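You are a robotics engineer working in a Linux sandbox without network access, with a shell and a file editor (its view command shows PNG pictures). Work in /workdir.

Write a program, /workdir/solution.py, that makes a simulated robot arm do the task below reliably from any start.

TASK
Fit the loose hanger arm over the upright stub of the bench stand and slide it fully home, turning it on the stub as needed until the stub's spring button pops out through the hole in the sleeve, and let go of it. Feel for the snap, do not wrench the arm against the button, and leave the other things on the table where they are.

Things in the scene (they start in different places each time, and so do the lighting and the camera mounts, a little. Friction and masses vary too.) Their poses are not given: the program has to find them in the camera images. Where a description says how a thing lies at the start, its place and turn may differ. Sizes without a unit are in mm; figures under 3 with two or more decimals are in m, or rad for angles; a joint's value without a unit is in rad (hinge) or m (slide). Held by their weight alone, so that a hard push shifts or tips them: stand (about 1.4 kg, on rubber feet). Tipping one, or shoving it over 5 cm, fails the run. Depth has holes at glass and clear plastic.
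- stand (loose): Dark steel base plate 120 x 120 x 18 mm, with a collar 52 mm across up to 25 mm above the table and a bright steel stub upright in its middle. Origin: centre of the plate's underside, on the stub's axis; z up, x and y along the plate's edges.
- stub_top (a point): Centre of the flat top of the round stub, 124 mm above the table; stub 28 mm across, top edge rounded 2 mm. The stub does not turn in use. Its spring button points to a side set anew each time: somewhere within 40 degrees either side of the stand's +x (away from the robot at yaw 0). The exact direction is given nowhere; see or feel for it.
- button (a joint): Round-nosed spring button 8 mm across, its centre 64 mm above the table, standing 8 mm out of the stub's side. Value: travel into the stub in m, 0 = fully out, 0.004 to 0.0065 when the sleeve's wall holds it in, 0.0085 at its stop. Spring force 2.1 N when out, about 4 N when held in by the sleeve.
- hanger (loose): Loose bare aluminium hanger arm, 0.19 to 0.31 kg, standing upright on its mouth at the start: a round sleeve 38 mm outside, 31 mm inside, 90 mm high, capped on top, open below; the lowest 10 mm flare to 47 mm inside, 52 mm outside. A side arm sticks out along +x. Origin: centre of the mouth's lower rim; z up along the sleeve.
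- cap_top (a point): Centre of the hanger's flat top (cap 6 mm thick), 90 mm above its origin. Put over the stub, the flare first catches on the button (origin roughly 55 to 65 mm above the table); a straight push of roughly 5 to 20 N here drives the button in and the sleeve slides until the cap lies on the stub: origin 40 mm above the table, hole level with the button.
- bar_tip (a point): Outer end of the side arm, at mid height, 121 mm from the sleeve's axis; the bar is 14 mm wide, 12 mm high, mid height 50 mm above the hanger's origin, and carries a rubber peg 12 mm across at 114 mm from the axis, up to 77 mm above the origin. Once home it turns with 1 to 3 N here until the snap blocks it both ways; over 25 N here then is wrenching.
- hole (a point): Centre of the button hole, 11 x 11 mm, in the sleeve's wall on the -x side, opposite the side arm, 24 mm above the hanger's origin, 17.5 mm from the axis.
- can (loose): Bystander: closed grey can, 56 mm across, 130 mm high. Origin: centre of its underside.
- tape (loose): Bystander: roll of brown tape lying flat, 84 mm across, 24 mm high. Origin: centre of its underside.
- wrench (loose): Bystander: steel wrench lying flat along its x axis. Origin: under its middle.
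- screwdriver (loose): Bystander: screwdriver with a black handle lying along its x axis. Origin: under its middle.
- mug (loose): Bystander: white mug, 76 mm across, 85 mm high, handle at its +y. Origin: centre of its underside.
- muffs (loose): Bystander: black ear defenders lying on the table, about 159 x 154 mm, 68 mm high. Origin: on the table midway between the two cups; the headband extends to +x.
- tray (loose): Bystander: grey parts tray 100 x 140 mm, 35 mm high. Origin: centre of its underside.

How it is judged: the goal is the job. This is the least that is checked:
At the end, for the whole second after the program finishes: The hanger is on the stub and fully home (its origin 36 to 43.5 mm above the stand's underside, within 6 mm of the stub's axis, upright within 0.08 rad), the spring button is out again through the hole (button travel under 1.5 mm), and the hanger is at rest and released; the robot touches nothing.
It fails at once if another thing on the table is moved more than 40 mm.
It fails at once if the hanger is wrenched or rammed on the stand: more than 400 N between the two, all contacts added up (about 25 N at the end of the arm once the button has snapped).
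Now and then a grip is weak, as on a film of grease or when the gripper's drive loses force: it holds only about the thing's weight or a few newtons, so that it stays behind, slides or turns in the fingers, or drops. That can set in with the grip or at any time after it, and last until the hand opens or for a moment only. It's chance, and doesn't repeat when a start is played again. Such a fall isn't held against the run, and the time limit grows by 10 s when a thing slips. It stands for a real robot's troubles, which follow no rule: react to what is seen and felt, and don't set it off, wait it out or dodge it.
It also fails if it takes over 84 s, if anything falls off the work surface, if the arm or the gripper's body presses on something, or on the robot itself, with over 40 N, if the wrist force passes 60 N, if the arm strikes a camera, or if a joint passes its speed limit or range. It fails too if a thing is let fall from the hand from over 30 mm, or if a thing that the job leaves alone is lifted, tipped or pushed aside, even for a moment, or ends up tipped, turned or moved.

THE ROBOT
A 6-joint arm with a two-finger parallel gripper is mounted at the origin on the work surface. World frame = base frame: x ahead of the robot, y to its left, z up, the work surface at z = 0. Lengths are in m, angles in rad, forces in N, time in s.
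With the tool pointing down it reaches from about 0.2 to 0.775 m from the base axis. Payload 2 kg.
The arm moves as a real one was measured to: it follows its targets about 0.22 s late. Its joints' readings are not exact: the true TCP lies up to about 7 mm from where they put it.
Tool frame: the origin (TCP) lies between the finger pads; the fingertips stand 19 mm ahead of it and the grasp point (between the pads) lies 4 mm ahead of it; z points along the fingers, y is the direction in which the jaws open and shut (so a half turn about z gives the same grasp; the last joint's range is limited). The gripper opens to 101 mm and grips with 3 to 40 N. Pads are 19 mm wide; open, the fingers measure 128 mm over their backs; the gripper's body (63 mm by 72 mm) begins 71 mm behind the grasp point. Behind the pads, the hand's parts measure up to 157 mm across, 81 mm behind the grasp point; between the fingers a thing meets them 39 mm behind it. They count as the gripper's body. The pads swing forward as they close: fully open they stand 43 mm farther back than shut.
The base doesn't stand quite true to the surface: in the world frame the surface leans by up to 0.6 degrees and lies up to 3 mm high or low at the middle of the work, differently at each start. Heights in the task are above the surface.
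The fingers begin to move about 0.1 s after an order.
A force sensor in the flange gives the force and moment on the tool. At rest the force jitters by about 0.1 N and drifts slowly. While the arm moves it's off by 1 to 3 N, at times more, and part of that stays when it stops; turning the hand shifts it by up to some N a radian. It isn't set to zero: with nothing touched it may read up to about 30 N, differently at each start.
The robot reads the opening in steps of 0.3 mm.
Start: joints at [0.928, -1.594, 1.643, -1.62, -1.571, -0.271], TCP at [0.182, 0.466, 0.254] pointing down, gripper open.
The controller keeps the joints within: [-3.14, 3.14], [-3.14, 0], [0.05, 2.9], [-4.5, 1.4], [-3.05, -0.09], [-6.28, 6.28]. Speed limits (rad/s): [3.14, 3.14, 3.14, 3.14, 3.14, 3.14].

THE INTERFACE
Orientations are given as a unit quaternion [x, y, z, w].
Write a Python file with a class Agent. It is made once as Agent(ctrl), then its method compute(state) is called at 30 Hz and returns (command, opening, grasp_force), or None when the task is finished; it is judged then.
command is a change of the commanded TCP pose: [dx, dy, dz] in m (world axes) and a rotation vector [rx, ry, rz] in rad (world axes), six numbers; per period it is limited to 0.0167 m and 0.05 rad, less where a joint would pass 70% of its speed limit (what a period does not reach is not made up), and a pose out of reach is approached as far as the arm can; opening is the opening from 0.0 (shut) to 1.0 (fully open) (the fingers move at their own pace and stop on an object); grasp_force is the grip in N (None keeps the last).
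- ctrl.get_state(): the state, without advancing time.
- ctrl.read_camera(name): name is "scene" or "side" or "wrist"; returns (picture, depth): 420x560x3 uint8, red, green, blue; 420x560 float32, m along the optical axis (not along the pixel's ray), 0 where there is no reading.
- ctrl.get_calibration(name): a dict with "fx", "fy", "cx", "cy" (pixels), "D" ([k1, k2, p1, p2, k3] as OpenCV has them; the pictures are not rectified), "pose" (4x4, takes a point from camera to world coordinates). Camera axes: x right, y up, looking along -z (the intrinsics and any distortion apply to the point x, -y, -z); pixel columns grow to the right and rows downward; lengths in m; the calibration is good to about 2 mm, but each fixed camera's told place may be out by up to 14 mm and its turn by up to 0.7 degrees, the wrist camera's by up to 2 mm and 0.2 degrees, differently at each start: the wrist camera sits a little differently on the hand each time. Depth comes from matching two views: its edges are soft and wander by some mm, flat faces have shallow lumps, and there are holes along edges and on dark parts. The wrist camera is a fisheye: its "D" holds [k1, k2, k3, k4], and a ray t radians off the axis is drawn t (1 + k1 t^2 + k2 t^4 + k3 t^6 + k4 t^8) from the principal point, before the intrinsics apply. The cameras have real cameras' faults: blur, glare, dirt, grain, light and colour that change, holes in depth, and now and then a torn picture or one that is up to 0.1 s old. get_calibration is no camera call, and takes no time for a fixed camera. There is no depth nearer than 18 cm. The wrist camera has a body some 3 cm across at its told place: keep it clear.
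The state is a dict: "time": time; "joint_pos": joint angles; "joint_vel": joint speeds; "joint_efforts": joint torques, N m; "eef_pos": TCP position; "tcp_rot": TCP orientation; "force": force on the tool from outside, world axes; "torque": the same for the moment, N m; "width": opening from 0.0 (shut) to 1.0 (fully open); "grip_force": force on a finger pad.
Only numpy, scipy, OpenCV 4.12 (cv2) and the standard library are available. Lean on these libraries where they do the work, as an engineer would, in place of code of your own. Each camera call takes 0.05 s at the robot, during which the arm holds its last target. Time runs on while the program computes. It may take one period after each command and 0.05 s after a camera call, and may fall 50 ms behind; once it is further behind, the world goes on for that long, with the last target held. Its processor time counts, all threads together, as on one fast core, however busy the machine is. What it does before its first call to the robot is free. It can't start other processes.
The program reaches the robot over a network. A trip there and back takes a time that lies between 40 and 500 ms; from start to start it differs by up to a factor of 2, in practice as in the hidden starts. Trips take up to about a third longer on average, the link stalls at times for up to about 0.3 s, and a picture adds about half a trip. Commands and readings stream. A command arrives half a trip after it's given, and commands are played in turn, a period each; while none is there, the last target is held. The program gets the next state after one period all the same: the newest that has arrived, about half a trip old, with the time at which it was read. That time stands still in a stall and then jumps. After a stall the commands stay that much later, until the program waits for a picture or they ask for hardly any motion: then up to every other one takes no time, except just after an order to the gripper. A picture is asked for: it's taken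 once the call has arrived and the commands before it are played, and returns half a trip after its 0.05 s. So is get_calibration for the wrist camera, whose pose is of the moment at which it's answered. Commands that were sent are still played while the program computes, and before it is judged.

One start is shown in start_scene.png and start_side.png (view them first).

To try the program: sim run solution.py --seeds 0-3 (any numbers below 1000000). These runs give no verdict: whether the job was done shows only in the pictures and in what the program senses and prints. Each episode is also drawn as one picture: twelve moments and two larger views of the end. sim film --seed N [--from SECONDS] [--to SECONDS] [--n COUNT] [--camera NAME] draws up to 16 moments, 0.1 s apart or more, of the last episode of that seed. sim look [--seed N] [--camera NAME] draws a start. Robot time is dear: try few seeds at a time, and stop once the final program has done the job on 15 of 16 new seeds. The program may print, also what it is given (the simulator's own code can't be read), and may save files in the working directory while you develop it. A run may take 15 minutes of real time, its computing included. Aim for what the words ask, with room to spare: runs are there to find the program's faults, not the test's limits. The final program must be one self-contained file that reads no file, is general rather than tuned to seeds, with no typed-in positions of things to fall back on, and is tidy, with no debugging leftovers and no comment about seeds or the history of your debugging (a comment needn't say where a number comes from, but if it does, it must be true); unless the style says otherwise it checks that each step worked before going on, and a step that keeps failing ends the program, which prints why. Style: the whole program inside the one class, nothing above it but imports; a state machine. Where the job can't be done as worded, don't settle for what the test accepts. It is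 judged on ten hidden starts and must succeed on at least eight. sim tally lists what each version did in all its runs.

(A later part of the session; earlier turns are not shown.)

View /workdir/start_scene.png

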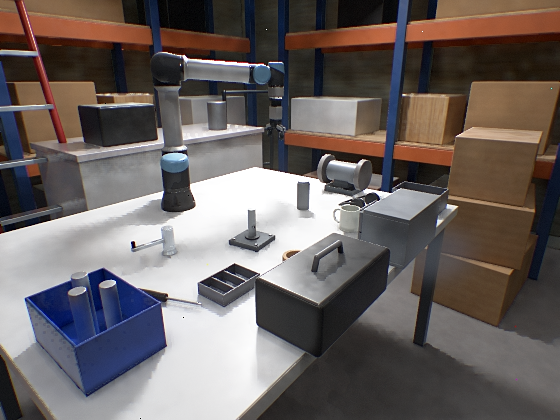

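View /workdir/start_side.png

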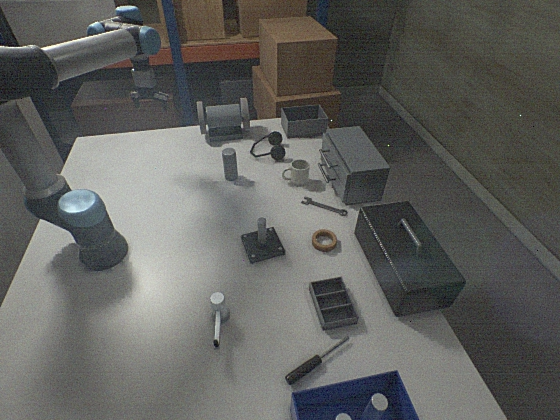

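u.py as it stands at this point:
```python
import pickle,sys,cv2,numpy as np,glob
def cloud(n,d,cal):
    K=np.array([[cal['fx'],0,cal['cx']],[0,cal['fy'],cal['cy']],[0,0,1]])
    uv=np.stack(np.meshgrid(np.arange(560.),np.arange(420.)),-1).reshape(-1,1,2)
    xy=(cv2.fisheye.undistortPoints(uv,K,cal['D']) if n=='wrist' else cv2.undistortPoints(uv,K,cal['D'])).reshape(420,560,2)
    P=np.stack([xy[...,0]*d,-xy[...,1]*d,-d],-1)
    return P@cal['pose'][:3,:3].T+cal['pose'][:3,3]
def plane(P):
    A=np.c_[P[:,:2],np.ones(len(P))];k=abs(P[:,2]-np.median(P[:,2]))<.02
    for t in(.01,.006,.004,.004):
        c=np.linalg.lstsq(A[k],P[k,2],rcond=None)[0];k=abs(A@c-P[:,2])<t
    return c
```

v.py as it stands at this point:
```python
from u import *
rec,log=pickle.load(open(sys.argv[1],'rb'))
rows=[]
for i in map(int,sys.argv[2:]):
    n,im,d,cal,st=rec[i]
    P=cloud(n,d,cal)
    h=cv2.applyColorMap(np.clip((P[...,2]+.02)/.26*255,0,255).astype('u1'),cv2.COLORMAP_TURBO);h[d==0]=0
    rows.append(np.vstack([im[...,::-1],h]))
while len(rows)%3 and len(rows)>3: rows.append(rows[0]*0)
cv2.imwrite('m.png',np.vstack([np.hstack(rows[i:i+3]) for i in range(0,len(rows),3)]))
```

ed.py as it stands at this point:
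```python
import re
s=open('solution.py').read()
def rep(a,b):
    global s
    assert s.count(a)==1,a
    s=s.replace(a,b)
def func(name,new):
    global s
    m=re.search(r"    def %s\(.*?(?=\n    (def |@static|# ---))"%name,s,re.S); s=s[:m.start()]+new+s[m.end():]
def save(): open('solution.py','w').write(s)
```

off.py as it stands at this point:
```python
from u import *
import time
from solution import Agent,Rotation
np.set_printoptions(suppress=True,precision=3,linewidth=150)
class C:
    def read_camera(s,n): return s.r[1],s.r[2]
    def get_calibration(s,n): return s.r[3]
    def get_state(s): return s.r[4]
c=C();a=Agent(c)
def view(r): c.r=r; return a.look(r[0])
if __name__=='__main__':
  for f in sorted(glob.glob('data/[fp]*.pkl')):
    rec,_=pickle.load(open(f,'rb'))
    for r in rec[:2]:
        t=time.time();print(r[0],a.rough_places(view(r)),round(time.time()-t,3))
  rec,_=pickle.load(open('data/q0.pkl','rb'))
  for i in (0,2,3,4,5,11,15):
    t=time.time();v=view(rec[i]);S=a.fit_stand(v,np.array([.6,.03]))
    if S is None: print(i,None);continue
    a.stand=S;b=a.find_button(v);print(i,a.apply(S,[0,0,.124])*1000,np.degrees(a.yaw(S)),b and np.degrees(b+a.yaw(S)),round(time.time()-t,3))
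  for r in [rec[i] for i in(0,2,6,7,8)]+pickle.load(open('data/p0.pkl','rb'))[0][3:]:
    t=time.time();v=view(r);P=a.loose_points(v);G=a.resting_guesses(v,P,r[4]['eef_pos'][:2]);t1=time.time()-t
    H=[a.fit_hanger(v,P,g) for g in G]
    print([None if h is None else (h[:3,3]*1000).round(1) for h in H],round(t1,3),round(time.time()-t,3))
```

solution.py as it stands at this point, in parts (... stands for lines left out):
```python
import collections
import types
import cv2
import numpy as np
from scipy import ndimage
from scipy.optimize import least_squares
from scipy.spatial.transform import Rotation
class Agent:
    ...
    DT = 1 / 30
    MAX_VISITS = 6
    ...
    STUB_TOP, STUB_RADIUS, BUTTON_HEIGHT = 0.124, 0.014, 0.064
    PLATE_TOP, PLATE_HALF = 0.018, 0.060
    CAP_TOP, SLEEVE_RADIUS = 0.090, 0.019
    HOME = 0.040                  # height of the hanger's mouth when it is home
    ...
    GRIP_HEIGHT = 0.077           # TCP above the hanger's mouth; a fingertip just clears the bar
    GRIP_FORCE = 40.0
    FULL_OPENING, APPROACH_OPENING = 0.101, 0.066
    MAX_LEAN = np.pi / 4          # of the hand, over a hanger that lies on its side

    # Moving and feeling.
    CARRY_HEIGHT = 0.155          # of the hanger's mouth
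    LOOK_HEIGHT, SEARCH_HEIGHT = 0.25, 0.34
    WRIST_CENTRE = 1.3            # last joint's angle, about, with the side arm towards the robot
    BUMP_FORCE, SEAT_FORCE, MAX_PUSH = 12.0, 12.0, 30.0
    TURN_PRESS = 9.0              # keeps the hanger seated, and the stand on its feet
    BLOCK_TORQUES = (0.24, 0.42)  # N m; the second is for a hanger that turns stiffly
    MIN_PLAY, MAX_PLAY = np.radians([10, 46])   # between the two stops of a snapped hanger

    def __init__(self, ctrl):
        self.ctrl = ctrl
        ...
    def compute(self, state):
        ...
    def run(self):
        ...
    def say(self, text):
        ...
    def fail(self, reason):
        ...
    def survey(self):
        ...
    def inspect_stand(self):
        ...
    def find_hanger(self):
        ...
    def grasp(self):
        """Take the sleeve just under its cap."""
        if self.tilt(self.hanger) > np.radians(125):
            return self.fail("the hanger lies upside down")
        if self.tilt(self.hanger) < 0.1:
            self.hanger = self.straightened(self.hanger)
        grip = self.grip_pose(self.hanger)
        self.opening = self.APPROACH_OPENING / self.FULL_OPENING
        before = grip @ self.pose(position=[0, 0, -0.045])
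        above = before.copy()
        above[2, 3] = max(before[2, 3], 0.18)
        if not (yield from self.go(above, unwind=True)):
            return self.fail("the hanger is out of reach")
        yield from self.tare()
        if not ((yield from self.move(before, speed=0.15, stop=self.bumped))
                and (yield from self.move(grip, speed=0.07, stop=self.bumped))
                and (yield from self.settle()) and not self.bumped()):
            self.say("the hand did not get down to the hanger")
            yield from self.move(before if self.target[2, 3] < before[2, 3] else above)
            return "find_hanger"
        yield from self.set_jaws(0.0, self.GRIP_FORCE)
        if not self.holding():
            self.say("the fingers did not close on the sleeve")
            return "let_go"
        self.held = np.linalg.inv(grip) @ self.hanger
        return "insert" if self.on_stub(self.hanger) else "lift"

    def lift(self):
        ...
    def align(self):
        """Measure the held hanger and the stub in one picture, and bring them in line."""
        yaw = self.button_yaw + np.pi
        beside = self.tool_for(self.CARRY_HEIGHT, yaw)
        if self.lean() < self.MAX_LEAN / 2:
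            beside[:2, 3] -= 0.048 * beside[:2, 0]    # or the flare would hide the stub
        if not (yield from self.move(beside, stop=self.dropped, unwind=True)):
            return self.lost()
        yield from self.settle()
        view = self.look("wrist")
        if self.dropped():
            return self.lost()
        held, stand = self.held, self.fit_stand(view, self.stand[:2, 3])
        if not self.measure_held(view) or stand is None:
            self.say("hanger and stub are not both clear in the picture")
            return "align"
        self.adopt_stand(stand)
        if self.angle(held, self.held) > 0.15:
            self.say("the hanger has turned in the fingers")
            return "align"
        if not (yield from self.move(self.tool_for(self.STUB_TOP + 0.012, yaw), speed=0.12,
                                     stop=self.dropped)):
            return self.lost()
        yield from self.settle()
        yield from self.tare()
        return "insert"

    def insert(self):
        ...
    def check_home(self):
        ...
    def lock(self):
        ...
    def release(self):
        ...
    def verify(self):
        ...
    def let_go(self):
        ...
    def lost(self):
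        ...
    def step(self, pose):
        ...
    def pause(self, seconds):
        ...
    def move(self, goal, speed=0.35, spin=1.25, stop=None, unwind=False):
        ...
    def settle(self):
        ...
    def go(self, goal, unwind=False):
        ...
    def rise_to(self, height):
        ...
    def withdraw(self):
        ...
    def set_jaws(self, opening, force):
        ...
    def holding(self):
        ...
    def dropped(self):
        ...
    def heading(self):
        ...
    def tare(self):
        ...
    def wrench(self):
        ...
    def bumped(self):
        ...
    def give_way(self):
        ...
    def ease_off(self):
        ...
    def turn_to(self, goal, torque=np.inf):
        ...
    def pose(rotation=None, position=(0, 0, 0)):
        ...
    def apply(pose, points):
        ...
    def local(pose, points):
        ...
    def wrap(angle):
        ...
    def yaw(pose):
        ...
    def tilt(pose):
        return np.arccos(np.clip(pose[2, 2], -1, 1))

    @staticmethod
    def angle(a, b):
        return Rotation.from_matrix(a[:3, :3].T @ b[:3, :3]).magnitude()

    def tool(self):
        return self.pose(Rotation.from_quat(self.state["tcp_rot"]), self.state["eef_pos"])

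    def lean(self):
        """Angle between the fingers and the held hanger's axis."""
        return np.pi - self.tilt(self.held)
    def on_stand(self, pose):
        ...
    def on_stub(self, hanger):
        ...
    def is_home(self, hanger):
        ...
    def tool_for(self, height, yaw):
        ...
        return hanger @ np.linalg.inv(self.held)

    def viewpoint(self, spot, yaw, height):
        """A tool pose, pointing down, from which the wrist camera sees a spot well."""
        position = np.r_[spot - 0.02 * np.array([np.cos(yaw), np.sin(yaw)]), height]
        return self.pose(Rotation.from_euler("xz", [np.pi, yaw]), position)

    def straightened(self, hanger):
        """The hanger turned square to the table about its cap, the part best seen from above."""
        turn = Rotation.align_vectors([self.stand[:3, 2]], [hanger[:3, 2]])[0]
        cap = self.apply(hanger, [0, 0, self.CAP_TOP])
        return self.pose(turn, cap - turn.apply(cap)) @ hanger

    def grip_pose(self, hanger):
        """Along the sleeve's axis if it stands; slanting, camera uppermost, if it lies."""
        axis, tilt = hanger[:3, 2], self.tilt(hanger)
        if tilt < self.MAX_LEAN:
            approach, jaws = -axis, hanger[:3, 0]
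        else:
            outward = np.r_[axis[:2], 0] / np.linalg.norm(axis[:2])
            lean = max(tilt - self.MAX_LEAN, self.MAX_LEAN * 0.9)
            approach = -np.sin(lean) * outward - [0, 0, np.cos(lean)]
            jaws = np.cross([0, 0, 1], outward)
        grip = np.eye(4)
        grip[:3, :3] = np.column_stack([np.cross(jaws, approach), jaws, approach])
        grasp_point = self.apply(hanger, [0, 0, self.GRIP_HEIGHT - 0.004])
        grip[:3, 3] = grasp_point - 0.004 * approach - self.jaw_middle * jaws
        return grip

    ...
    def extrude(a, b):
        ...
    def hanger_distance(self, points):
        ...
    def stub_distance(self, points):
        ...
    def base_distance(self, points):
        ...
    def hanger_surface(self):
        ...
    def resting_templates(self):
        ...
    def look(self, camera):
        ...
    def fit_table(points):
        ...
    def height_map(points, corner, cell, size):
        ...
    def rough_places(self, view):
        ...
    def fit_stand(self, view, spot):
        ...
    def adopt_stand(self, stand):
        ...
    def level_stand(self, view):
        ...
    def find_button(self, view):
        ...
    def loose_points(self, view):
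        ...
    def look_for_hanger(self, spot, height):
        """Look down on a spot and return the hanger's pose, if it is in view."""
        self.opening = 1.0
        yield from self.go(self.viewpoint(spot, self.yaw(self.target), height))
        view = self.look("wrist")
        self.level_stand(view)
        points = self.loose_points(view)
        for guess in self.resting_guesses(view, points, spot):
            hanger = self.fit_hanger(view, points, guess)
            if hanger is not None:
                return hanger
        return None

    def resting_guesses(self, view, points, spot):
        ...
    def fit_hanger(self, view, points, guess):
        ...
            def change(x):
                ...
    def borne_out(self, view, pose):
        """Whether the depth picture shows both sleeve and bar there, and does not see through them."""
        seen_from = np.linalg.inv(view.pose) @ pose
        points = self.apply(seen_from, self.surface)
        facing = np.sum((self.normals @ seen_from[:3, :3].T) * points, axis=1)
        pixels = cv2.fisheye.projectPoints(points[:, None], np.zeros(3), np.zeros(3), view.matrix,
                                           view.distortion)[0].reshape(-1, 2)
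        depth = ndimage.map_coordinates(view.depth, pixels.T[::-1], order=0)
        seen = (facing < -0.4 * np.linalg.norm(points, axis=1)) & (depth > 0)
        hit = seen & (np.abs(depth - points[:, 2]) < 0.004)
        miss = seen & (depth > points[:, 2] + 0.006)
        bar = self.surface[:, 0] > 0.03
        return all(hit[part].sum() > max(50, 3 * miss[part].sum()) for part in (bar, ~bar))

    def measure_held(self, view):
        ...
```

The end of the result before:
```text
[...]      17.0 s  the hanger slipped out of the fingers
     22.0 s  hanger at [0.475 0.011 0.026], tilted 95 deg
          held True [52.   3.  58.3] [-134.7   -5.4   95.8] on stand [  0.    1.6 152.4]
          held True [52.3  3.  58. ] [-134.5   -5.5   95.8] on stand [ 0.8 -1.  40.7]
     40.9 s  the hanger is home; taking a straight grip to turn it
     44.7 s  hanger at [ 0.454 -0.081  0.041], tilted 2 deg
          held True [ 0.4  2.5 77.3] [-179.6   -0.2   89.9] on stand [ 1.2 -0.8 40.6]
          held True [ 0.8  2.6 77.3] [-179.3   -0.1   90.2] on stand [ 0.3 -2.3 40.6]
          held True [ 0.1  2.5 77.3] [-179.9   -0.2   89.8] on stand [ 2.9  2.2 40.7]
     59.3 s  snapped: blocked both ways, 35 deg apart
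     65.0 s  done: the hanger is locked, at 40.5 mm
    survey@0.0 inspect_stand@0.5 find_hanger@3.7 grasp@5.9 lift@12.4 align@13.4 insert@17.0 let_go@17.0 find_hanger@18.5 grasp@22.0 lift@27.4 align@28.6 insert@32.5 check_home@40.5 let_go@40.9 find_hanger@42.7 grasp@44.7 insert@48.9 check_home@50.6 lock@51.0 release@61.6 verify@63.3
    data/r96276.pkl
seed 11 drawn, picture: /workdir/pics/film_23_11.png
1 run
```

```bash
cd /workdir; python3 - <<'E'
from u import *
for f in('97577','1706'):
    rec,log=pickle.load(open(f'data/r{f}.pkl','rb'))
    print([(i,r[4]['tag'],round(r[4]['time'],1)) for i,r in enumerate(rec)])
E
python3 v.py data/r97577.pkl 5 6 7; cp m.png a.png; python3 v.py data/r1706.pkl 5 6 7; python3 -c "
import cv2,numpy as np;cv2.imwrite('m.png',np.vstack([cv2.imread('a.png'),cv2.imread('m.png')]))"
python3 - <<'E'
from u import *
np.set_printoptions(suppress=True,precision=2,linewidth=170,floatmode='fixed')
rec,log=pickle.load(open('data/r1706.pkl','rb'))
for e in log[::15]:
    if 20<e['time']<72: print(f"{e['time']:.1f}",e['tag'][:5],(e['eef_pos']*1000).round(),e['joint_pos'],f"{abs(e['joint_vel']).max():.3f}",e['w'][:3],f"{e['width']*101:.0f}")
E
```

View /workdir/m.png

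```text
[(0, 'survey', 0.3), (1, 'survey', 0.5), (2, 'inspect_stand', 3.7), (3, 'find_hanger', 6.1), (4, 'align', 18.3), (5, 'find_hanger', 21.3), (6, 'find_hanger', 23.3), (7, 'align', 34.2), (8, 'align', 35.2), (9, 'align', 36.2), (10, 'align', 37.1), (11, 'align', 38.2)]
[(0, 'survey', 0.3), (1, 'survey', 0.5), (2, 'inspect_stand', 3.6), (3, 'find_hanger', 6.0), (4, 'align', 18.8), (5, 'find_hanger', 21.8), (6, 'find_hanger', 23.7), (7, 'align', 40.3), (8, 'align', 47.7), (9, 'check_home', 59.7), (10, 'find_hanger', 65.1), (11, 'check_home', 73.5), (12, 'lock', 76.2), (13, 'lock', 81.2)]
20.4 find_ [606.00  44.00 266.00] [-0.15 -1.33  1.32 -1.56 -1.57  1.58] 0.288 [ 1.31 -0.34 -1.36] 66
20.9 find_ [599.00  53.00 306.00] [-0.14 -1.34  1.23 -1.46 -1.57  1.60] 0.386 [ 0.45 -1.19 -1.92] 100
21.4 find_ [589.00  67.00 339.00] [-0.11 -1.35  1.15 -1.38 -1.57  1.62] 0.018 [ 0.48 -0.60 -0.60] 101
22.2 find_ [588.00  66.00 339.00] [-0.12 -1.35  1.16 -1.38 -1.57  1.62] 0.155 [ 1.24 -0.45 -0.64] 101
22.7 find_ [518.00  -6.00 283.00] [-0.27 -1.55  1.53 -1.55 -1.57  1.46] 0.868 [ 0.68 -0.88 -0.97] 101
23.2 find_ [478.00 -44.00 251.00] [-0.38 -1.64  1.70 -1.63 -1.57  1.36] 0.036 [ 0.53 -0.60 -0.51] 101
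24.2 grasp [477.00 -45.00 250.00] [-0.38 -1.65  1.70 -1.63 -1.57  1.36] 0.032 [ 0.54 -0.42 -0.51] 97
24.6 grasp [470.00 -55.00 240.00] [-0.33 -1.68  1.78 -1.73 -1.67  1.09] 0.984 [ 1.76 -0.12  0.32] 66
25.2 grasp [459.00 -72.00 222.00] [-0.34 -1.85  2.06 -2.09 -1.72  0.48] 1.388 [ 0.88 -0.21 -1.12] 66
25.7 grasp [445.00 -89.00 203.00] [-0.65 -2.08  2.37 -2.38 -1.36 -0.33] 1.848 [ 1.26 -0.08 -0.53] 66
26.2 grasp [ 433.00 -104.00  183.00] [-1.13 -2.11  2.44 -2.02 -0.82 -1.37] 2.078 [1.62 0.05 0.08] 66
26.7 grasp [ 430.00 -112.00  181.00] [-1.23 -2.00  2.38 -1.77 -0.73 -1.81] 0.090 [ 1.61  0.78 -0.43] 66
27.2 grasp [ 430.00 -113.00  181.00] [-1.24 -1.99  2.38 -1.76 -0.73 -1.82] 0.002 [ 1.13  0.62 -0.42] 66
27.6 grasp [ 430.00 -113.00  181.00] [-1.24 -1.99  2.38 -1.76 -0.73 -1.82] 0.000 [ 1.35  0.77 -0.31] 66
28.2 grasp [ 430.00 -113.00  180.00] [-1.24 -1.99  2.37 -1.75 -0.73 -1.84] 0.165 [1.37 0.72 0.08] 66
28.7 grasp [ 430.00 -114.00  180.00] [-1.24 -1.97  2.36 -1.73 -0.72 -1.87] 0.008 [ 1.33  0.97 -0.23] 66
29.1 grasp [ 430.00 -114.00  179.00] [-1.24 -1.97  2.36 -1.73 -0.72 -1.87] 0.055 [ 0.01 -0.26  0.11] 66
29.7 grasp [ 430.00 -114.00  129.00] [-1.24 -1.89  2.46 -1.91 -0.72 -1.87] 0.556 [-0.18 -0.51 -0.19] 66
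30.1 grasp [ 430.00 -114.00   65.00] [-1.24 -1.72  2.57 -2.18 -0.72 -1.87] 0.298 [ 0.44 -0.54 -0.71] 66
30.7 grasp [ 437.00 -110.00   50.00] [-1.22 -1.66  2.59 -2.30 -0.72 -1.83] 0.427 [-0.06  0.02 -0.36] 66
31.2 grasp [456.00 -98.00  31.00] [-1.14 -1.54  2.60 -2.52 -0.70 -1.72] 0.263 [ 0.08  0.12 -0.26] 66
31.7 grasp [459.00 -96.00  28.00] [-1.13 -1.52  2.61 -2.56 -0.70 -1.70] 0.005 [-0.43 -0.43 -0.04] 66
32.2 grasp [460.00 -96.00  28.00] [-1.13 -1.52  2.61 -2.56 -0.70 -1.70] 0.002 [ 0.08 -0.35  2.61] 37
32.6 lift [459.00 -96.00  29.00] [-1.13 -1.52  2.61 -2.55 -0.70 -1.70] 0.157 [-0.58 -0.45 -2.85] 37
33.2 lift [460.00 -97.00  95.00] [-1.13 -1.75  2.52 -2.24 -0.70 -1.70] 0.894 [-1.76 -0.36 -2.50] 37
33.7 align [460.00 -98.00 208.00] [-1.13 -1.96  2.31 -1.82 -0.70 -1.70] 0.579 [-0.85 -0.74 -0.73] 37
34.1 align [461.00 -95.00 235.00] [-1.10 -2.04  2.30 -1.86 -0.73 -1.53] 1.447 [-0.11 -1.18 -1.37] 37
34.6 align [473.00 -85.00 231.00] [-0.74 -2.08  2.35 -2.40 -1.18 -0.55] 1.931 [-0.25 -0.39 -1.91] 37
35.2 align [489.00 -75.00 235.00] [-0.32 -1.86  2.13 -2.31 -1.73  0.33] 1.553 [-1.59 -2.63 -2.87] 37
35.7 align [505.00 -65.00 236.00] [-0.22 -1.64  1.82 -1.92 -1.84  1.04] 1.260 [-1.45 -1.52 -2.83] 37
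36.2 align [520.00 -54.00 236.00] [-0.27 -1.52  1.62 -1.69 -1.72  1.61] 1.052 [-1.19 -2.43 -1.62] 37
36.7 align [535.00 -44.00 236.00] [-0.34 -1.53  1.63 -1.71 -1.56  2.14] 1.095 [-0.03 -2.24 -1.98] 37
37.2 align [550.00 -34.00 236.00] [-0.34 -1.61  1.77 -1.93 -1.51  2.75] 1.317 [-1.74 -2.36 -2.03] 37
37.7 align [565.00 -24.00 235.00] [-0.20 -1.63  1.87 -2.17 -1.72  3.46] 1.480 [-0.89 -1.87 -2.96] 37
38.2 align [579.00 -14.00 234.00] [ 0.01 -1.47  1.74 -2.06 -2.08  4.24] 1.638 [-1.87 -3.09 -1.15] 37
38.7 align [595.00  -3.00 234.00] [ 0.11 -1.17  1.32 -1.47 -2.26  5.06] 1.221 [-0.99 -1.67 -2.05] 37
39.2 align [598.00  -1.00 235.00] [ 0.11 -1.08  1.18 -1.29 -2.27  5.25] 0.030 [-1.86 -1.85 -1.98] 37
39.7 align [598.00  -1.00 235.00] [ 0.11 -1.07  1.18 -1.29 -2.27  5.25] 0.002 [-1.89 -1.71 -1.97] 37
40.6 align [598.00  -1.00 235.00] [ 0.11 -1.07  1.18 -1.29 -2.27  5.25] 0.002 [-1.94 -1.59 -1.89] 37
41.1 align [599.00  -1.00 235.00] [ 0.13 -1.17  1.36 -1.53 -2.32  5.02] 1.332 [-1.69 -1.65 -2.18] 37
41.6 align [599.00  -1.00 233.00] [ 0.11 -1.43  1.84 -2.32 -2.27  4.19] 1.749 [-1.70 -2.74 -2.63] 37
42.1 align [598.00  -2.00 232.00] [-0.10 -1.63  2.14 -2.82 -1.81  3.39] 1.458 [-1.21 -0.72 -1.26] 37
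42.6 align [598.00  -0.00 232.00] [-0.45 -1.72  2.21 -2.72 -1.16  2.64] 1.606 [-0.29 -2.30 -2.66] 37
43.1 align [598.00  -1.00 233.00] [-0.62 -1.60  1.97 -2.09 -0.82  1.77] 1.794 [-1.25 -0.64 -2.11] 37
43.6 align [599.00  -2.00 235.00] [-0.59 -1.31  1.50 -1.38 -0.88  0.98] 1.263 [-1.63 -0.66 -1.66] 37
44.1 align [599.00  -1.00 236.00] [-0.46 -0.96  0.94 -0.88 -1.14  0.47] 1.148 [-1.14 -0.98 -2.94] 37
44.6 align [599.00  -1.00 237.00] [-0.30 -0.63  0.32 -0.50 -1.44  0.11] 1.537 [-0.26 -0.40 -1.40] 37
45.1 align [593.00  -1.00 234.00] [-0.13 -0.56  0.19 -0.45 -1.76 -0.22] 0.875 [-1.09 -0.87 -2.59] 37
45.6 align [594.00  -1.00 234.00] [ 0.02 -0.83  0.73 -0.84 -2.06 -0.60] 1.152 [-0.77 -1.06 -1.63] 37
46.1 align [593.00  -0.00 235.00] [ 0.11 -1.07  1.16 -1.26 -2.25 -0.99] 0.253 [-1.62 -1.78 -2.15] 37
46.6 align [593.00  -0.00 235.00] [ 0.11 -1.08  1.19 -1.29 -2.26 -1.02] 0.004 [-1.13 -1.75 -1.78] 37
47.1 align [593.00  -0.00 235.00] [ 0.11 -1.08  1.19 -1.29 -2.26 -1.02] 0.002 [-1.25 -1.72 -1.93] 37
47.9 align [593.00  -0.00 235.00] [ 0.11 -1.08  1.19 -1.29 -2.26 -1.02] 0.003 [-1.38 -1.82 -1.78] 37
48.4 align [596.00   1.00 218.00] [ 0.11 -1.08  1.22 -1.33 -2.26 -1.03] 0.073 [-1.85 -1.59 -1.92] 37
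48.9 align [596.00   2.00 215.00] [ 0.11 -1.07  1.23 -1.34 -2.26 -1.03] 0.002 [-1.43 -1.91 -2.03] 37
49.4 align [596.00   2.00 215.00] [ 0.11 -1.07  1.23 -1.34 -2.26 -1.03] 0.001 [-1.52 -2.02 -1.94] 37
49.9 inser [596.00   2.00 215.00] [ 0.11 -1.07  1.23 -1.34 -2.26 -1.03] 0.001 [0.02 0.03 0.01] 37
50.4 inser [596.00   2.00 211.00] [ 0.11 -1.07  1.23 -1.35 -2.26 -1.03] 0.039 [-0.12  0.23  0.18] 37
50.9 inser [596.00   2.00 202.00] [ 0.11 -1.07  1.25 -1.37 -2.26 -1.03] 0.050 [0.84 0.27 1.12] 37
51.4 inser [598.00   1.00 196.00] [ 0.11 -1.07  1.27 -1.39 -2.27 -1.03] 0.028 [10.15 -0.33 16.88] 37
51.9 inser [598.00   2.00 188.00] [ 0.11 -1.06  1.27 -1.41 -2.26 -1.03] 0.034 [ 6.98 -0.11  2.11] 37
52.4 inser [600.00   2.00 176.00] [ 0.11 -1.05  1.29 -1.43 -2.26 -1.03] 0.071 [ 8.14 -0.48  2.05] 37
52.9 inser [601.00   2.00 159.00] [ 0.11 -1.04  1.31 -1.47 -2.26 -1.03] 0.068 [ 4.87 -0.40  1.20] 37
53.4 inser [601.00   2.00 147.00] [ 0.11 -1.03  1.33 -1.50 -2.26 -1.03] 0.032 [ 1.91 -0.28  2.74] 37
53.9 inser [601.00   2.00 142.00] [ 0.11 -1.02  1.34 -1.51 -2.26 -1.03] 0.021 [ 2.96 -0.32  3.68] 37
54.4 inser [602.00   2.00 138.00] [ 0.11 -1.02  1.34 -1.52 -2.26 -1.03] 0.016 [ 4.07 -0.38  3.07] 37
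54.9 inser [602.00   2.00 133.00] [ 0.11 -1.01  1.35 -1.53 -2.26 -1.03] 0.018 [ 4.20 -0.19  1.24] 37
55.4 inser [602.00   2.00 128.00] [ 0.11 -1.01  1.35 -1.54 -2.26 -1.04] 0.019 [ 3.69 -0.40  0.29] 37
55.9 inser [602.00   2.00 123.00] [ 0.11 -1.00  1.36 -1.54 -2.26 -1.04] 0.016 [-0.15  0.15  0.42] 37
56.4 inser [603.00   1.00 122.00] [ 0.11 -1.00  1.36 -1.55 -2.26 -1.04] 0.006 [-4.69  3.48 16.33] 37
56.9 inser [603.00   2.00 122.00] [ 0.11 -1.00  1.36 -1.55 -2.26 -1.03] 0.002 [-3.72  3.09 17.26] 37
57.4 inser [602.00   2.00 122.00] [ 0.11 -1.00  1.36 -1.55 -2.26 -1.03] 0.001 [ 1.14 -0.32 11.48] 37
57.9 check [602.00   2.00 122.00] [ 0.11 -1.00  1.36 -1.55 -2.26 -1.03] 0.001 [ 1.73 -0.54 10.03] 37
58.4 check [602.00   2.00 122.00] [ 0.11 -1.00  1.36 -1.55 -2.26 -1.03] 0.001 [ 1.80 -0.62  9.87] 37
58.9 check [602.00   2.00 122.00] [ 0.11 -1.00  1.36 -1.55 -2.26 -1.03] 0.001 [ 1.83 -0.70  9.73] 37
59.7 let_g [602.00   2.00 122.00] [ 0.11 -1.00  1.36 -1.55 -2.26 -1.03] 0.002 [ 1.92 -0.54  9.88] 37
60.2 let_g [602.00   2.00 121.00] [ 0.11 -1.00  1.36 -1.55 -2.26 -1.03] 0.002 [0.01 0.05 2.88] 66
60.7 let_g [602.00   4.00 124.00] [ 0.12 -1.00  1.35 -1.54 -2.26 -1.03] 0.164 [-0.18  0.16  2.02] 66
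61.2 let_g [611.00  34.00 155.00] [ 0.16 -0.98  1.23 -1.41 -2.25 -0.98] 0.107 [0.48 0.38 2.38] 66
61.7 find_ [612.00  36.00 194.00] [ 0.16 -1.00  1.16 -1.31 -2.24 -0.98] 0.041 [-0.45  0.12  2.05] 74
62.2 find_ [591.00  10.00 218.00] [-0.00 -1.21  1.32 -1.52 -1.97 -1.26] 1.021 [0.81 0.94 2.22] 101
62.7 find_ [570.00 -19.00 246.00] [-0.26 -1.40  1.45 -1.60 -1.59 -1.55] 0.188 [0.36 1.07 1.37] 101
63.2 find_ [570.00 -20.00 247.00] [-0.28 -1.41  1.46 -1.60 -1.56 -1.57] 0.002 [0.74 0.89 1.62] 101
63.7 find_ [570.00 -20.00 247.00] [-0.28 -1.41  1.46 -1.60 -1.56 -1.57] 0.002 [0.79 1.16 1.49] 101
64.2 find_ [570.00 -20.00 247.00] [-0.28 -1.41  1.46 -1.60 -1.56 -1.57] 0.011 [0.82 1.25 1.27] 101
64.7 find_ [575.00 -20.00 250.00] [-0.27 -1.41  1.46 -1.62 -1.57 -1.56] 0.010 [0.24 0.99 1.93] 101
65.5 grasp [575.00 -20.00 249.00] [-0.27 -1.41  1.46 -1.62 -1.57 -1.53] 0.356 [0.34 1.06 1.50] 84
66.0 grasp [579.00 -18.00 239.00] [-0.26 -1.40  1.47 -1.64 -1.57 -1.05] 1.216 [-0.25  0.51  1.25] 66
66.5 grasp [584.00 -14.00 224.00] [-0.26 -1.38  1.49 -1.68 -1.57 -0.42] 1.237 [1.39 0.79 2.31] 66
67.0 grasp [589.00 -11.00 210.00] [-0.25 -1.37  1.51 -1.71 -1.57  0.20] 1.237 [0.32 1.63 1.85] 66
67.5 grasp [594.00  -8.00 196.00] [-0.24 -1.35  1.53 -1.75 -1.57  0.81] 1.239 [1.04 0.83 2.60] 66
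68.0 grasp [599.00  -5.00 183.00] [-0.24 -1.34  1.54 -1.78 -1.57  1.41] 0.795 [1.49 0.27 3.19] 66
68.5 grasp [600.00  -4.00 180.00] [-0.23 -1.33  1.55 -1.79 -1.57  1.52] 0.016 [0.40 0.28 2.21] 66
69.0 grasp [600.00  -4.00 180.00] [-0.23 -1.33  1.55 -1.79 -1.57  1.52] 0.005 [-0.03  0.01  0.10] 66
69.5 grasp [600.00  -4.00 169.00] [-0.23 -1.33  1.57 -1.82 -1.57  1.52] 0.034 [0.23 0.20 0.11] 66
70.0 grasp [600.00  -4.00 149.00] [-0.23 -1.32  1.61 -1.87 -1.57  1.52] 0.157 [-0.03 -0.07  0.17] 66
70.5 grasp [600.00  -4.00 124.00] [-0.23 -1.30  1.65 -1.93 -1.57  1.52] 0.033 [ 0.06 -0.07  0.06] 66
71.0 grasp [601.00  -4.00 122.00] [-0.23 -1.30  1.65 -1.93 -1.57  1.52] 0.002 [ 0.10  0.12 -0.25] 59
71.5 inser [601.00  -4.00 123.00] [-0.23 -1.30  1.65 -1.93 -1.57  1.52] 0.001 [-1.06  0.42  3.53] 37
```

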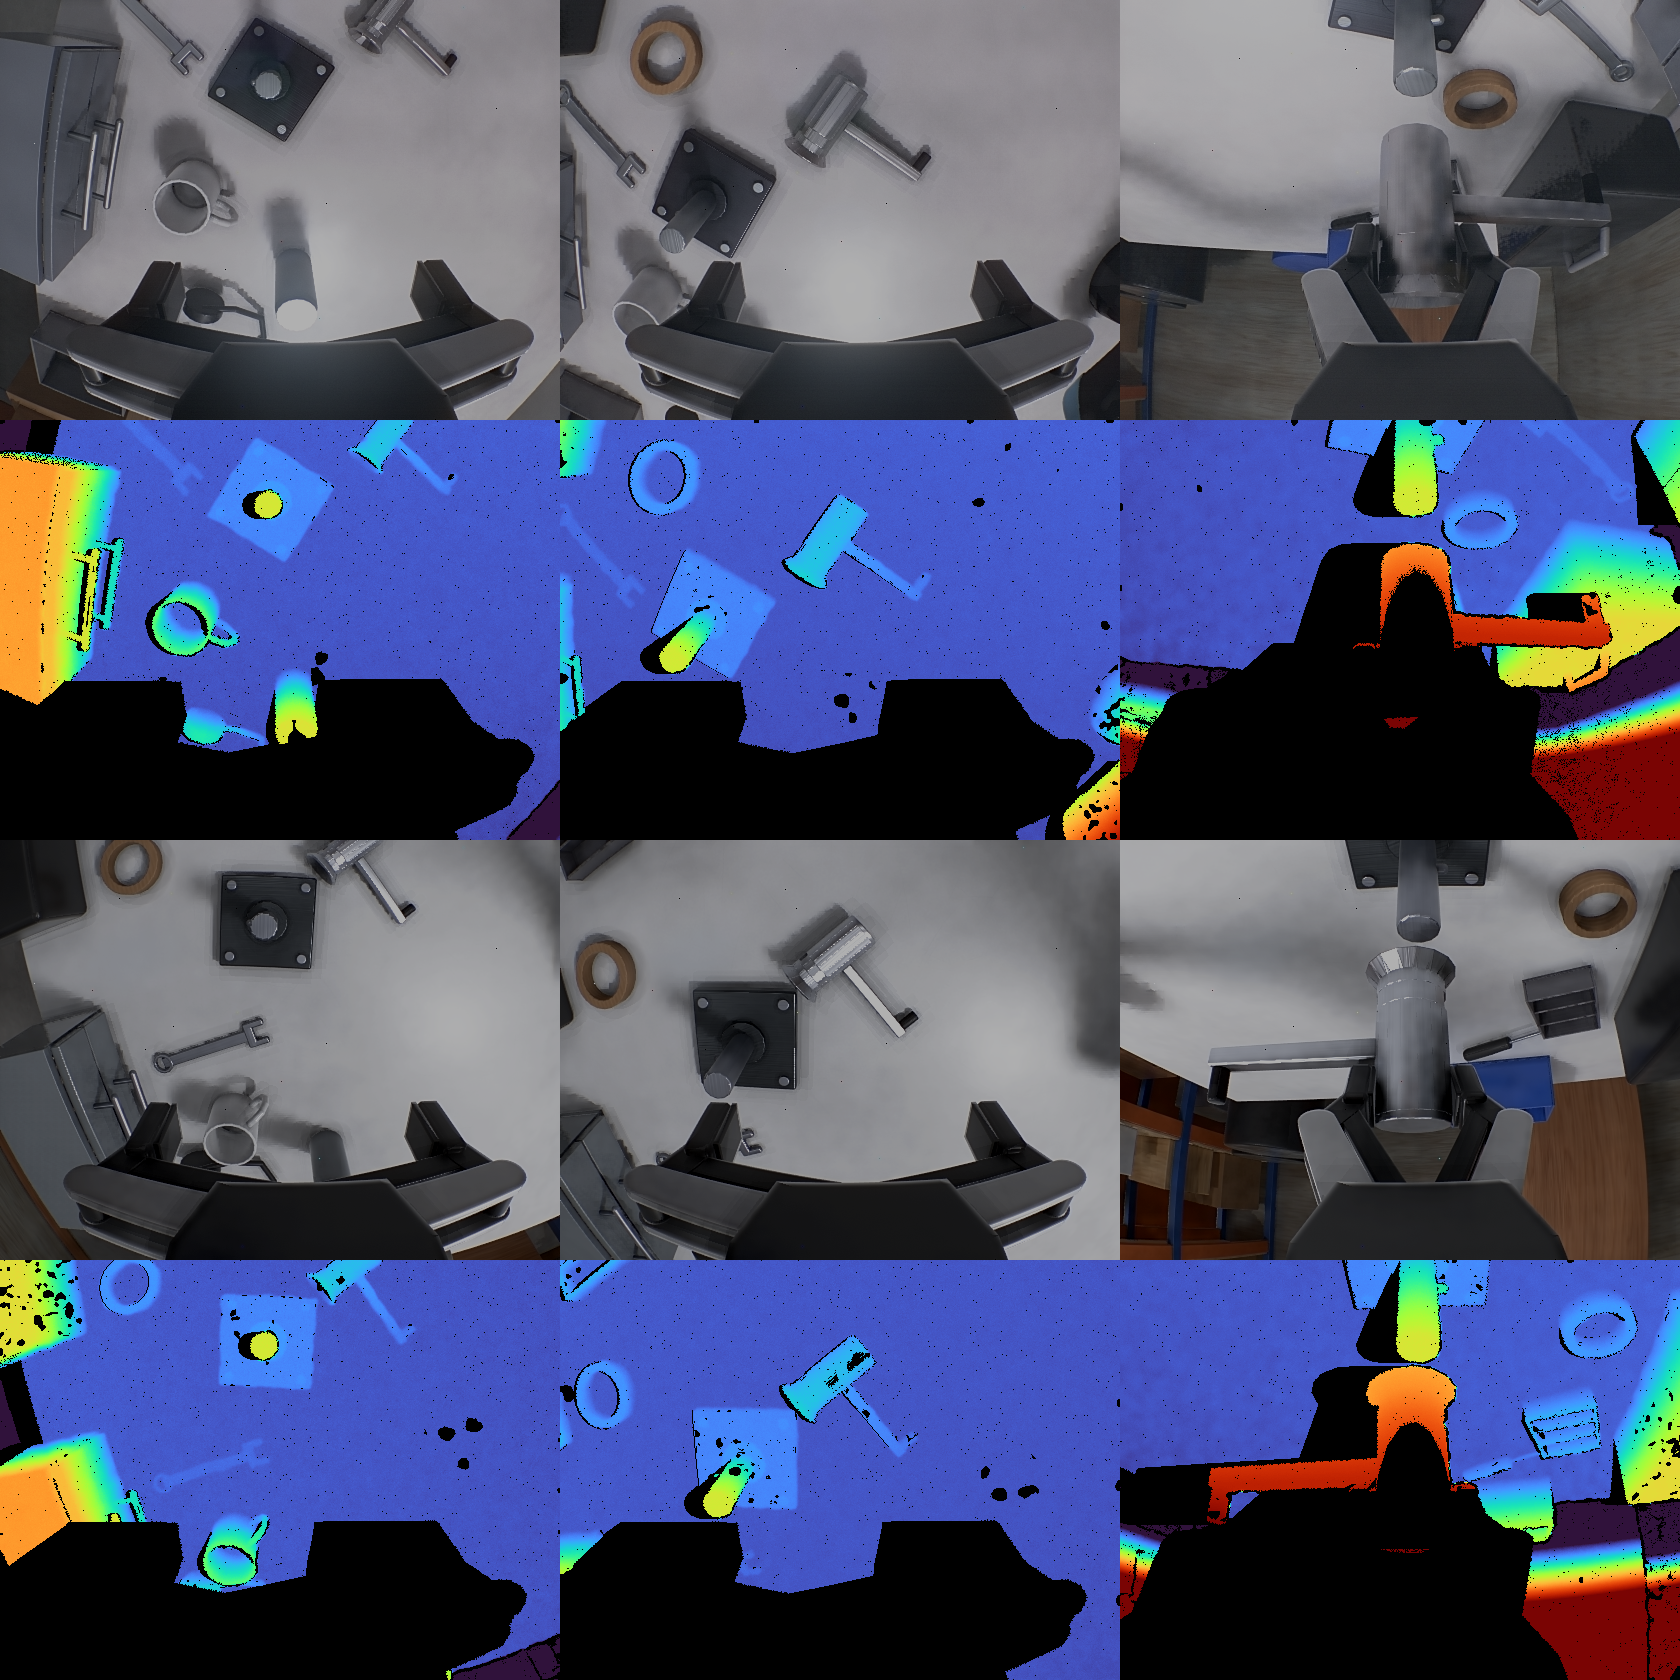

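```bash
cd /workdir; python3 - <<'E'
from ed import *
func("move",'''    def move(self, goal, speed=0.35, stop=None, unwind=False):
        """Straight move with ramps; False if it was stopped.

        With unwind, the hand turns the long way round if the last joint would otherwise
        have too little range left for the work on the stub.
        """
        start = self.target
        first, last = Rotation.from_matrix(start[:3, :3]), Rotation.from_matrix(goal[:3, :3])
        twist = self.twist(start, goal)
        if unwind:
            swing = np.arctan2(goal[1, 3], goal[0, 3]) - np.arctan2(start[1, 3], start[0, 3])
            wrist = self.state["joint_pos"][5] + swing - twist
            if abs(wrist) > self.WRIST_RANGE:
                twist += np.copysign(2 * np.pi, wrist)
        rest = (Rotation.from_euler("z", -twist) * last * first.inv()).as_rotvec()
        shift = goal[:3, 3] - start[:3, 3]
        cruise = max(np.linalg.norm(shift) / speed, abs(twist) / 1.25 + np.linalg.norm(rest) / 0.9)
        rate = np.convolve(np.ones(int(cruise / self.DT) + 1), np.hanning(14)[1:-1])
        for u in np.cumsum(rate) / rate.sum():
            if stop is not None and stop():
                return False
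            rotation = Rotation.from_euler("z", u * twist) * Rotation.from_rotvec(u * rest) * first
            yield self.step(self.pose(rotation, start[:3, 3] + u * shift))
        return True
''')
func("go",'''    def travel(self, goal, stop=None):
        """Go through free space and stand still there. False if stopped or out of reach.

        Large turns are made with the hand upright, where the last joint alone does them.
        """
        if abs(self.twist(self.target, goal)) > 0.6:
            for pose, unwind in ((self.target, False), (goal, True)):
                upright = self.squared(pose, [0, 0, -1], pose[:3, 3])
                if unwind or self.angle(upright, pose) > 0.3:
                    via = upright if self.angle(upright, pose) > 0.3 else pose
                    if not (yield from self.move(via, stop=stop, unwind=unwind)):
                        return False
        for _ in range(2):
            if not np.allclose(self.target, goal) and not (yield from self.move(goal, stop=stop)):
                return False
            if (yield from self.settle()):
                return True
            self.target = self.tool()     # what the arm left out is not made up
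        return False
''')
s=__import__('ed').s
import ed
ed.s=ed.s.replace("self.go(above, unwind=True)","self.travel(above)").replace("self.go(","self.travel(")
rep("""    WRIST_CENTRE = 1.3            # last joint's angle, about, with the side arm towards the robot
""","""    WRIST_RANGE = 4.6             # of the last joint on arrival, with room left for turning
""")
rep("""        if not (yield from self.move(beside, stop=self.dropped, unwind=True)):
            return self.lost()
        yield from self.settle()
        view = self.look("wrist")
        if self.dropped():
            return self.lost()
""","""        arrived = yield from self.travel(beside, stop=self.dropped)
        if self.dropped():
            return self.lost()
        if not arrived:
            return self.fail("the stand is out of reach")
        view = self.look("wrist")
        if self.dropped():
            return self.lost()
""")
func("straightened",'''    def squared(self, pose, axis, pivot):
        """A pose turned about a pivot, by the least that lays its z along the given axis."""
        turn = Rotation.align_vectors([axis], [pose[:3, 2]])[0]
        return self.pose(turn, pivot - turn.apply(pivot)) @ pose
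''')
rep("""        if self.tilt(self.hanger) < 0.1:
            self.hanger = self.straightened(self.hanger)
""","""        if self.tilt(self.hanger) < 0.1:      # seen from above, its cap is surer than its tilt
            cap = self.apply(self.hanger, [0, 0, self.CAP_TOP])
            self.hanger = self.squared(self.hanger, self.stand[:3, 2], cap)
""")
rep("""    def tool(self):""","""    def twist(self, a, b):
        \"\"\"The part of the turn from one pose to another that is about the vertical.\"\"\"
        _, _, z, w = Rotation.from_matrix(b[:3, :3] @ a[:3, :3].T).as_quat()
        return self.wrap(2 * np.arctan2(z, w))

    def tool(self):""")
rep("""approach, jaws = -axis, hanger[:3, 0]
""","""approach, jaws = -axis, hanger[:3, 0] * np.copysign(1, hanger[:3, 0] @ self.target[:3, 1])
""")
rep("""        position = np.r_[spot - 0.02 * np.array([np.cos(yaw), np.sin(yaw)]), height]
        return self.pose(Rotation.from_euler("xz", [np.pi, yaw]), position)
""","""        place = spot - 0.02 * np.array([np.cos(yaw), np.sin(yaw)])
        radius = np.linalg.norm(place)
        reach = np.interp(height, [self.LOOK_HEIGHT, self.SEARCH_HEIGHT], [0.73, 0.65])
        place *= np.clip(radius, 0.28, reach) / radius
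        return self.pose(Rotation.from_euler("xz", [np.pi, yaw]), np.r_[place, height])
""")
rep("""        for guess in self.resting_guesses(view, points, spot):
            hanger = self.fit_hanger(view, points, guess)
            if hanger is not None:
                return hanger
        return None
""","""        return self.find_resting(view, points, spot)

    def find_resting(self, view, points, spot):
        \"\"\"The first guess that fits, or its twin turned end for end if that fits better.\"\"\"
        end_for_end = self.pose(Rotation.from_euler("x", np.pi), [0, 0, 0.1])
        for guess in self.resting_guesses(view, points, spot):
            hanger = self.fit_hanger(view, points, guess)
            if hanger is not None:
                fits = [hanger, self.fit_hanger(view, points, hanger @ end_for_end)]
                return max((fit for fit in fits if fit is not None), key=lambda fit: np.sum(
                    np.abs(self.hanger_distance(self.local(fit, points))) < 0.002))
        return None
""")
save()
E
cat > off3.py <<'E'
from off import *
import solution
def setup(r):
    a.stand=r[4]['stand'].copy();a.held=r[4]['held'];return view(r)
def show(h): return None if h is None else ((h[:3,3]*1000).round(1),round(np.degrees(a.tilt(h))),int(np.sum(abs(a.hanger_distance(a.local(h,P)))<.002)))
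for f in('97577','1706','99840','96276','1346','97661'):
    rec,log=pickle.load(open(f'data/r{f}.pkl','rb'))
    for r in rec:
        if r[4]['tag']=='find_hanger':
            v=setup(r);P=a.loose_points(v);t=time.time();h=a.find_resting(v,P,r[4]['eef_pos'][:2]);t=time.time()-t
            print(f,show(h),None if h is None else show(a.fit_hanger(v,P,h@a.pose(Rotation.from_euler("x", np.pi), [0, 0, 0.1]))),round(t,2))
rec,log=pickle.load(open(f'data/r1706.pkl','rb'))
src=open('solution.py').read().replace("        return all(hit[part]","        print([(hit[p].sum(),miss[p].sum(),seen[p].sum()) for p in (bar,~bar)],(np.linalg.inv(self.tool())@pose)[:3,3])\n        return all(hit[part]")
exec(src);a=Agent(c)
import off;off.a=a
for i in(7,8,9,10,11):
    v=setup(rec[i]);print(i,a.measure_held(v) if i!=10 else a.find_resting(v,a.loose_points(v),rec[i][4]['eef_pos'][:2]) is not None)
E
python3 off3.py
```

```text
97577 (array([ 502.1, -277.1,    6.7]), 2, 3226) None 0.16
97577 (array([ 523.8, -118.5,   25.7]), 86, 1909) None 0.14
97577 (array([ 523.5, -117.9,   24.2]), 85, 2966) None 0.18
1706 (array([ 458.2, -325.8,    4.5]), 0, 3195) None 0.15
1706 (array([ 441.8, -108.4,   22.2]), 85, 1882) None 0.13
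1706 (array([524.9, -58.1,  31.4]), 95, 4135) None 0.24
1706 (array([601.8,  -4.4,  45.5]), 1, 4540) None 0.13
99840 (array([ 490.1, -378.4,    5.7]), 1, 3047) None 0.11
99840 None None 0.48
99840 None None 0.52
99840 (array([ 555.6, -107.4,   31.5]), 94, 2945) (array([ 491.9, -183.3,   23.6]), 85, 2549) 0.11
99840 (array([ 514.6, -140.8,  -44.3]), 9, 1023) None 0.15
99840 (array([591.1,  78.2,  45.3]), 1, 4531) None 0.09
96276 (array([ 608.7, -312.9,    2.8]), 1, 3232) None 0.1
96276 (array([474.4,   9.3,  26.4]), 95, 2339) None 0.09
96276 (array([475.2,  10.8,  25.8]), 95, 4382) None 0.08
96276 (array([453.5, -81.3,  40.6]), 2, 4407) None 0.09
1346 (array([494.4, 437.2,   9.8]), 1, 3383) None 0.12
1346 (array([501.6, 366.5,  35. ]), 96, 2960) None 0.08
1346 (array([501.8, 366.5,  35.1]), 96, 4551) None 0.08
1346 (array([616.1,  49. ,  47.5]), 1, 4587) None 0.1
97661 (array([400.2, 354.2,  10.1]), 0, 3484) None 0.09
97661 (array([427.4, 352.6,  19.1]), 24, 2550) None 0.09
97661 (array([426.5, 353.7,  19.4]), 24, 3494) None 0.1
[(np.int64(47), np.int64(3), np.int64(51)), (np.int64(415), np.int64(5), np.int64(420))] [0.048 0.    0.057]
[(np.int64(48), np.int64(3), np.int64(52)), (np.int64(413), np.int64(5), np.int64(419))] [0.048 0.    0.057]
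[(np.int64(47), np.int64(3), np.int64(51)), (np.int64(415), np.int64(5), np.int64(420))] [0.048 0.    0.057]
[(np.int64(0), np.int64(23), np.int64(23)), (np.int64(426), np.int64(4), np.int64(430))] [0.048 0.    0.058]
[(np.int64(48), np.int64(3), np.int64(52)), (np.int64(413), np.int64(5), np.int64(419))] [0.048 0.    0.057]
[(np.int64(27), np.int64(7), np.int64(43)), (np.int64(0), np.int64(333), np.int64(333))] [ 0.065 -0.001  0.02 ]
7 False
[(np.int64(54), np.int64(0), np.int64(54)), (np.int64(408), np.int64(6), np.int64(414))] [0.048 0.    0.057]
8 True
[(np.int64(62), np.int64(2), np.int64(64)), (np.int64(408), np.int64(9), np.int64(417))] [0.048 0.001 0.057]
9 True
[(np.int64(253), np.int64(18), np.int64(275)), (np.int64(410), np.int64(18), np.int64(485))] [0.022 0.021 0.204]
[(np.int64(190), np.int64(23), np.int64(298)), (np.int64(12), np.int64(43), np.int64(82))] [0.023 0.027 0.115]
10 True
[(np.int64(316), np.int64(14), np.int64(335)), (np.int64(148), np.int64(13), np.int64(177))] [-0.003  0.     0.077]
11 True
```

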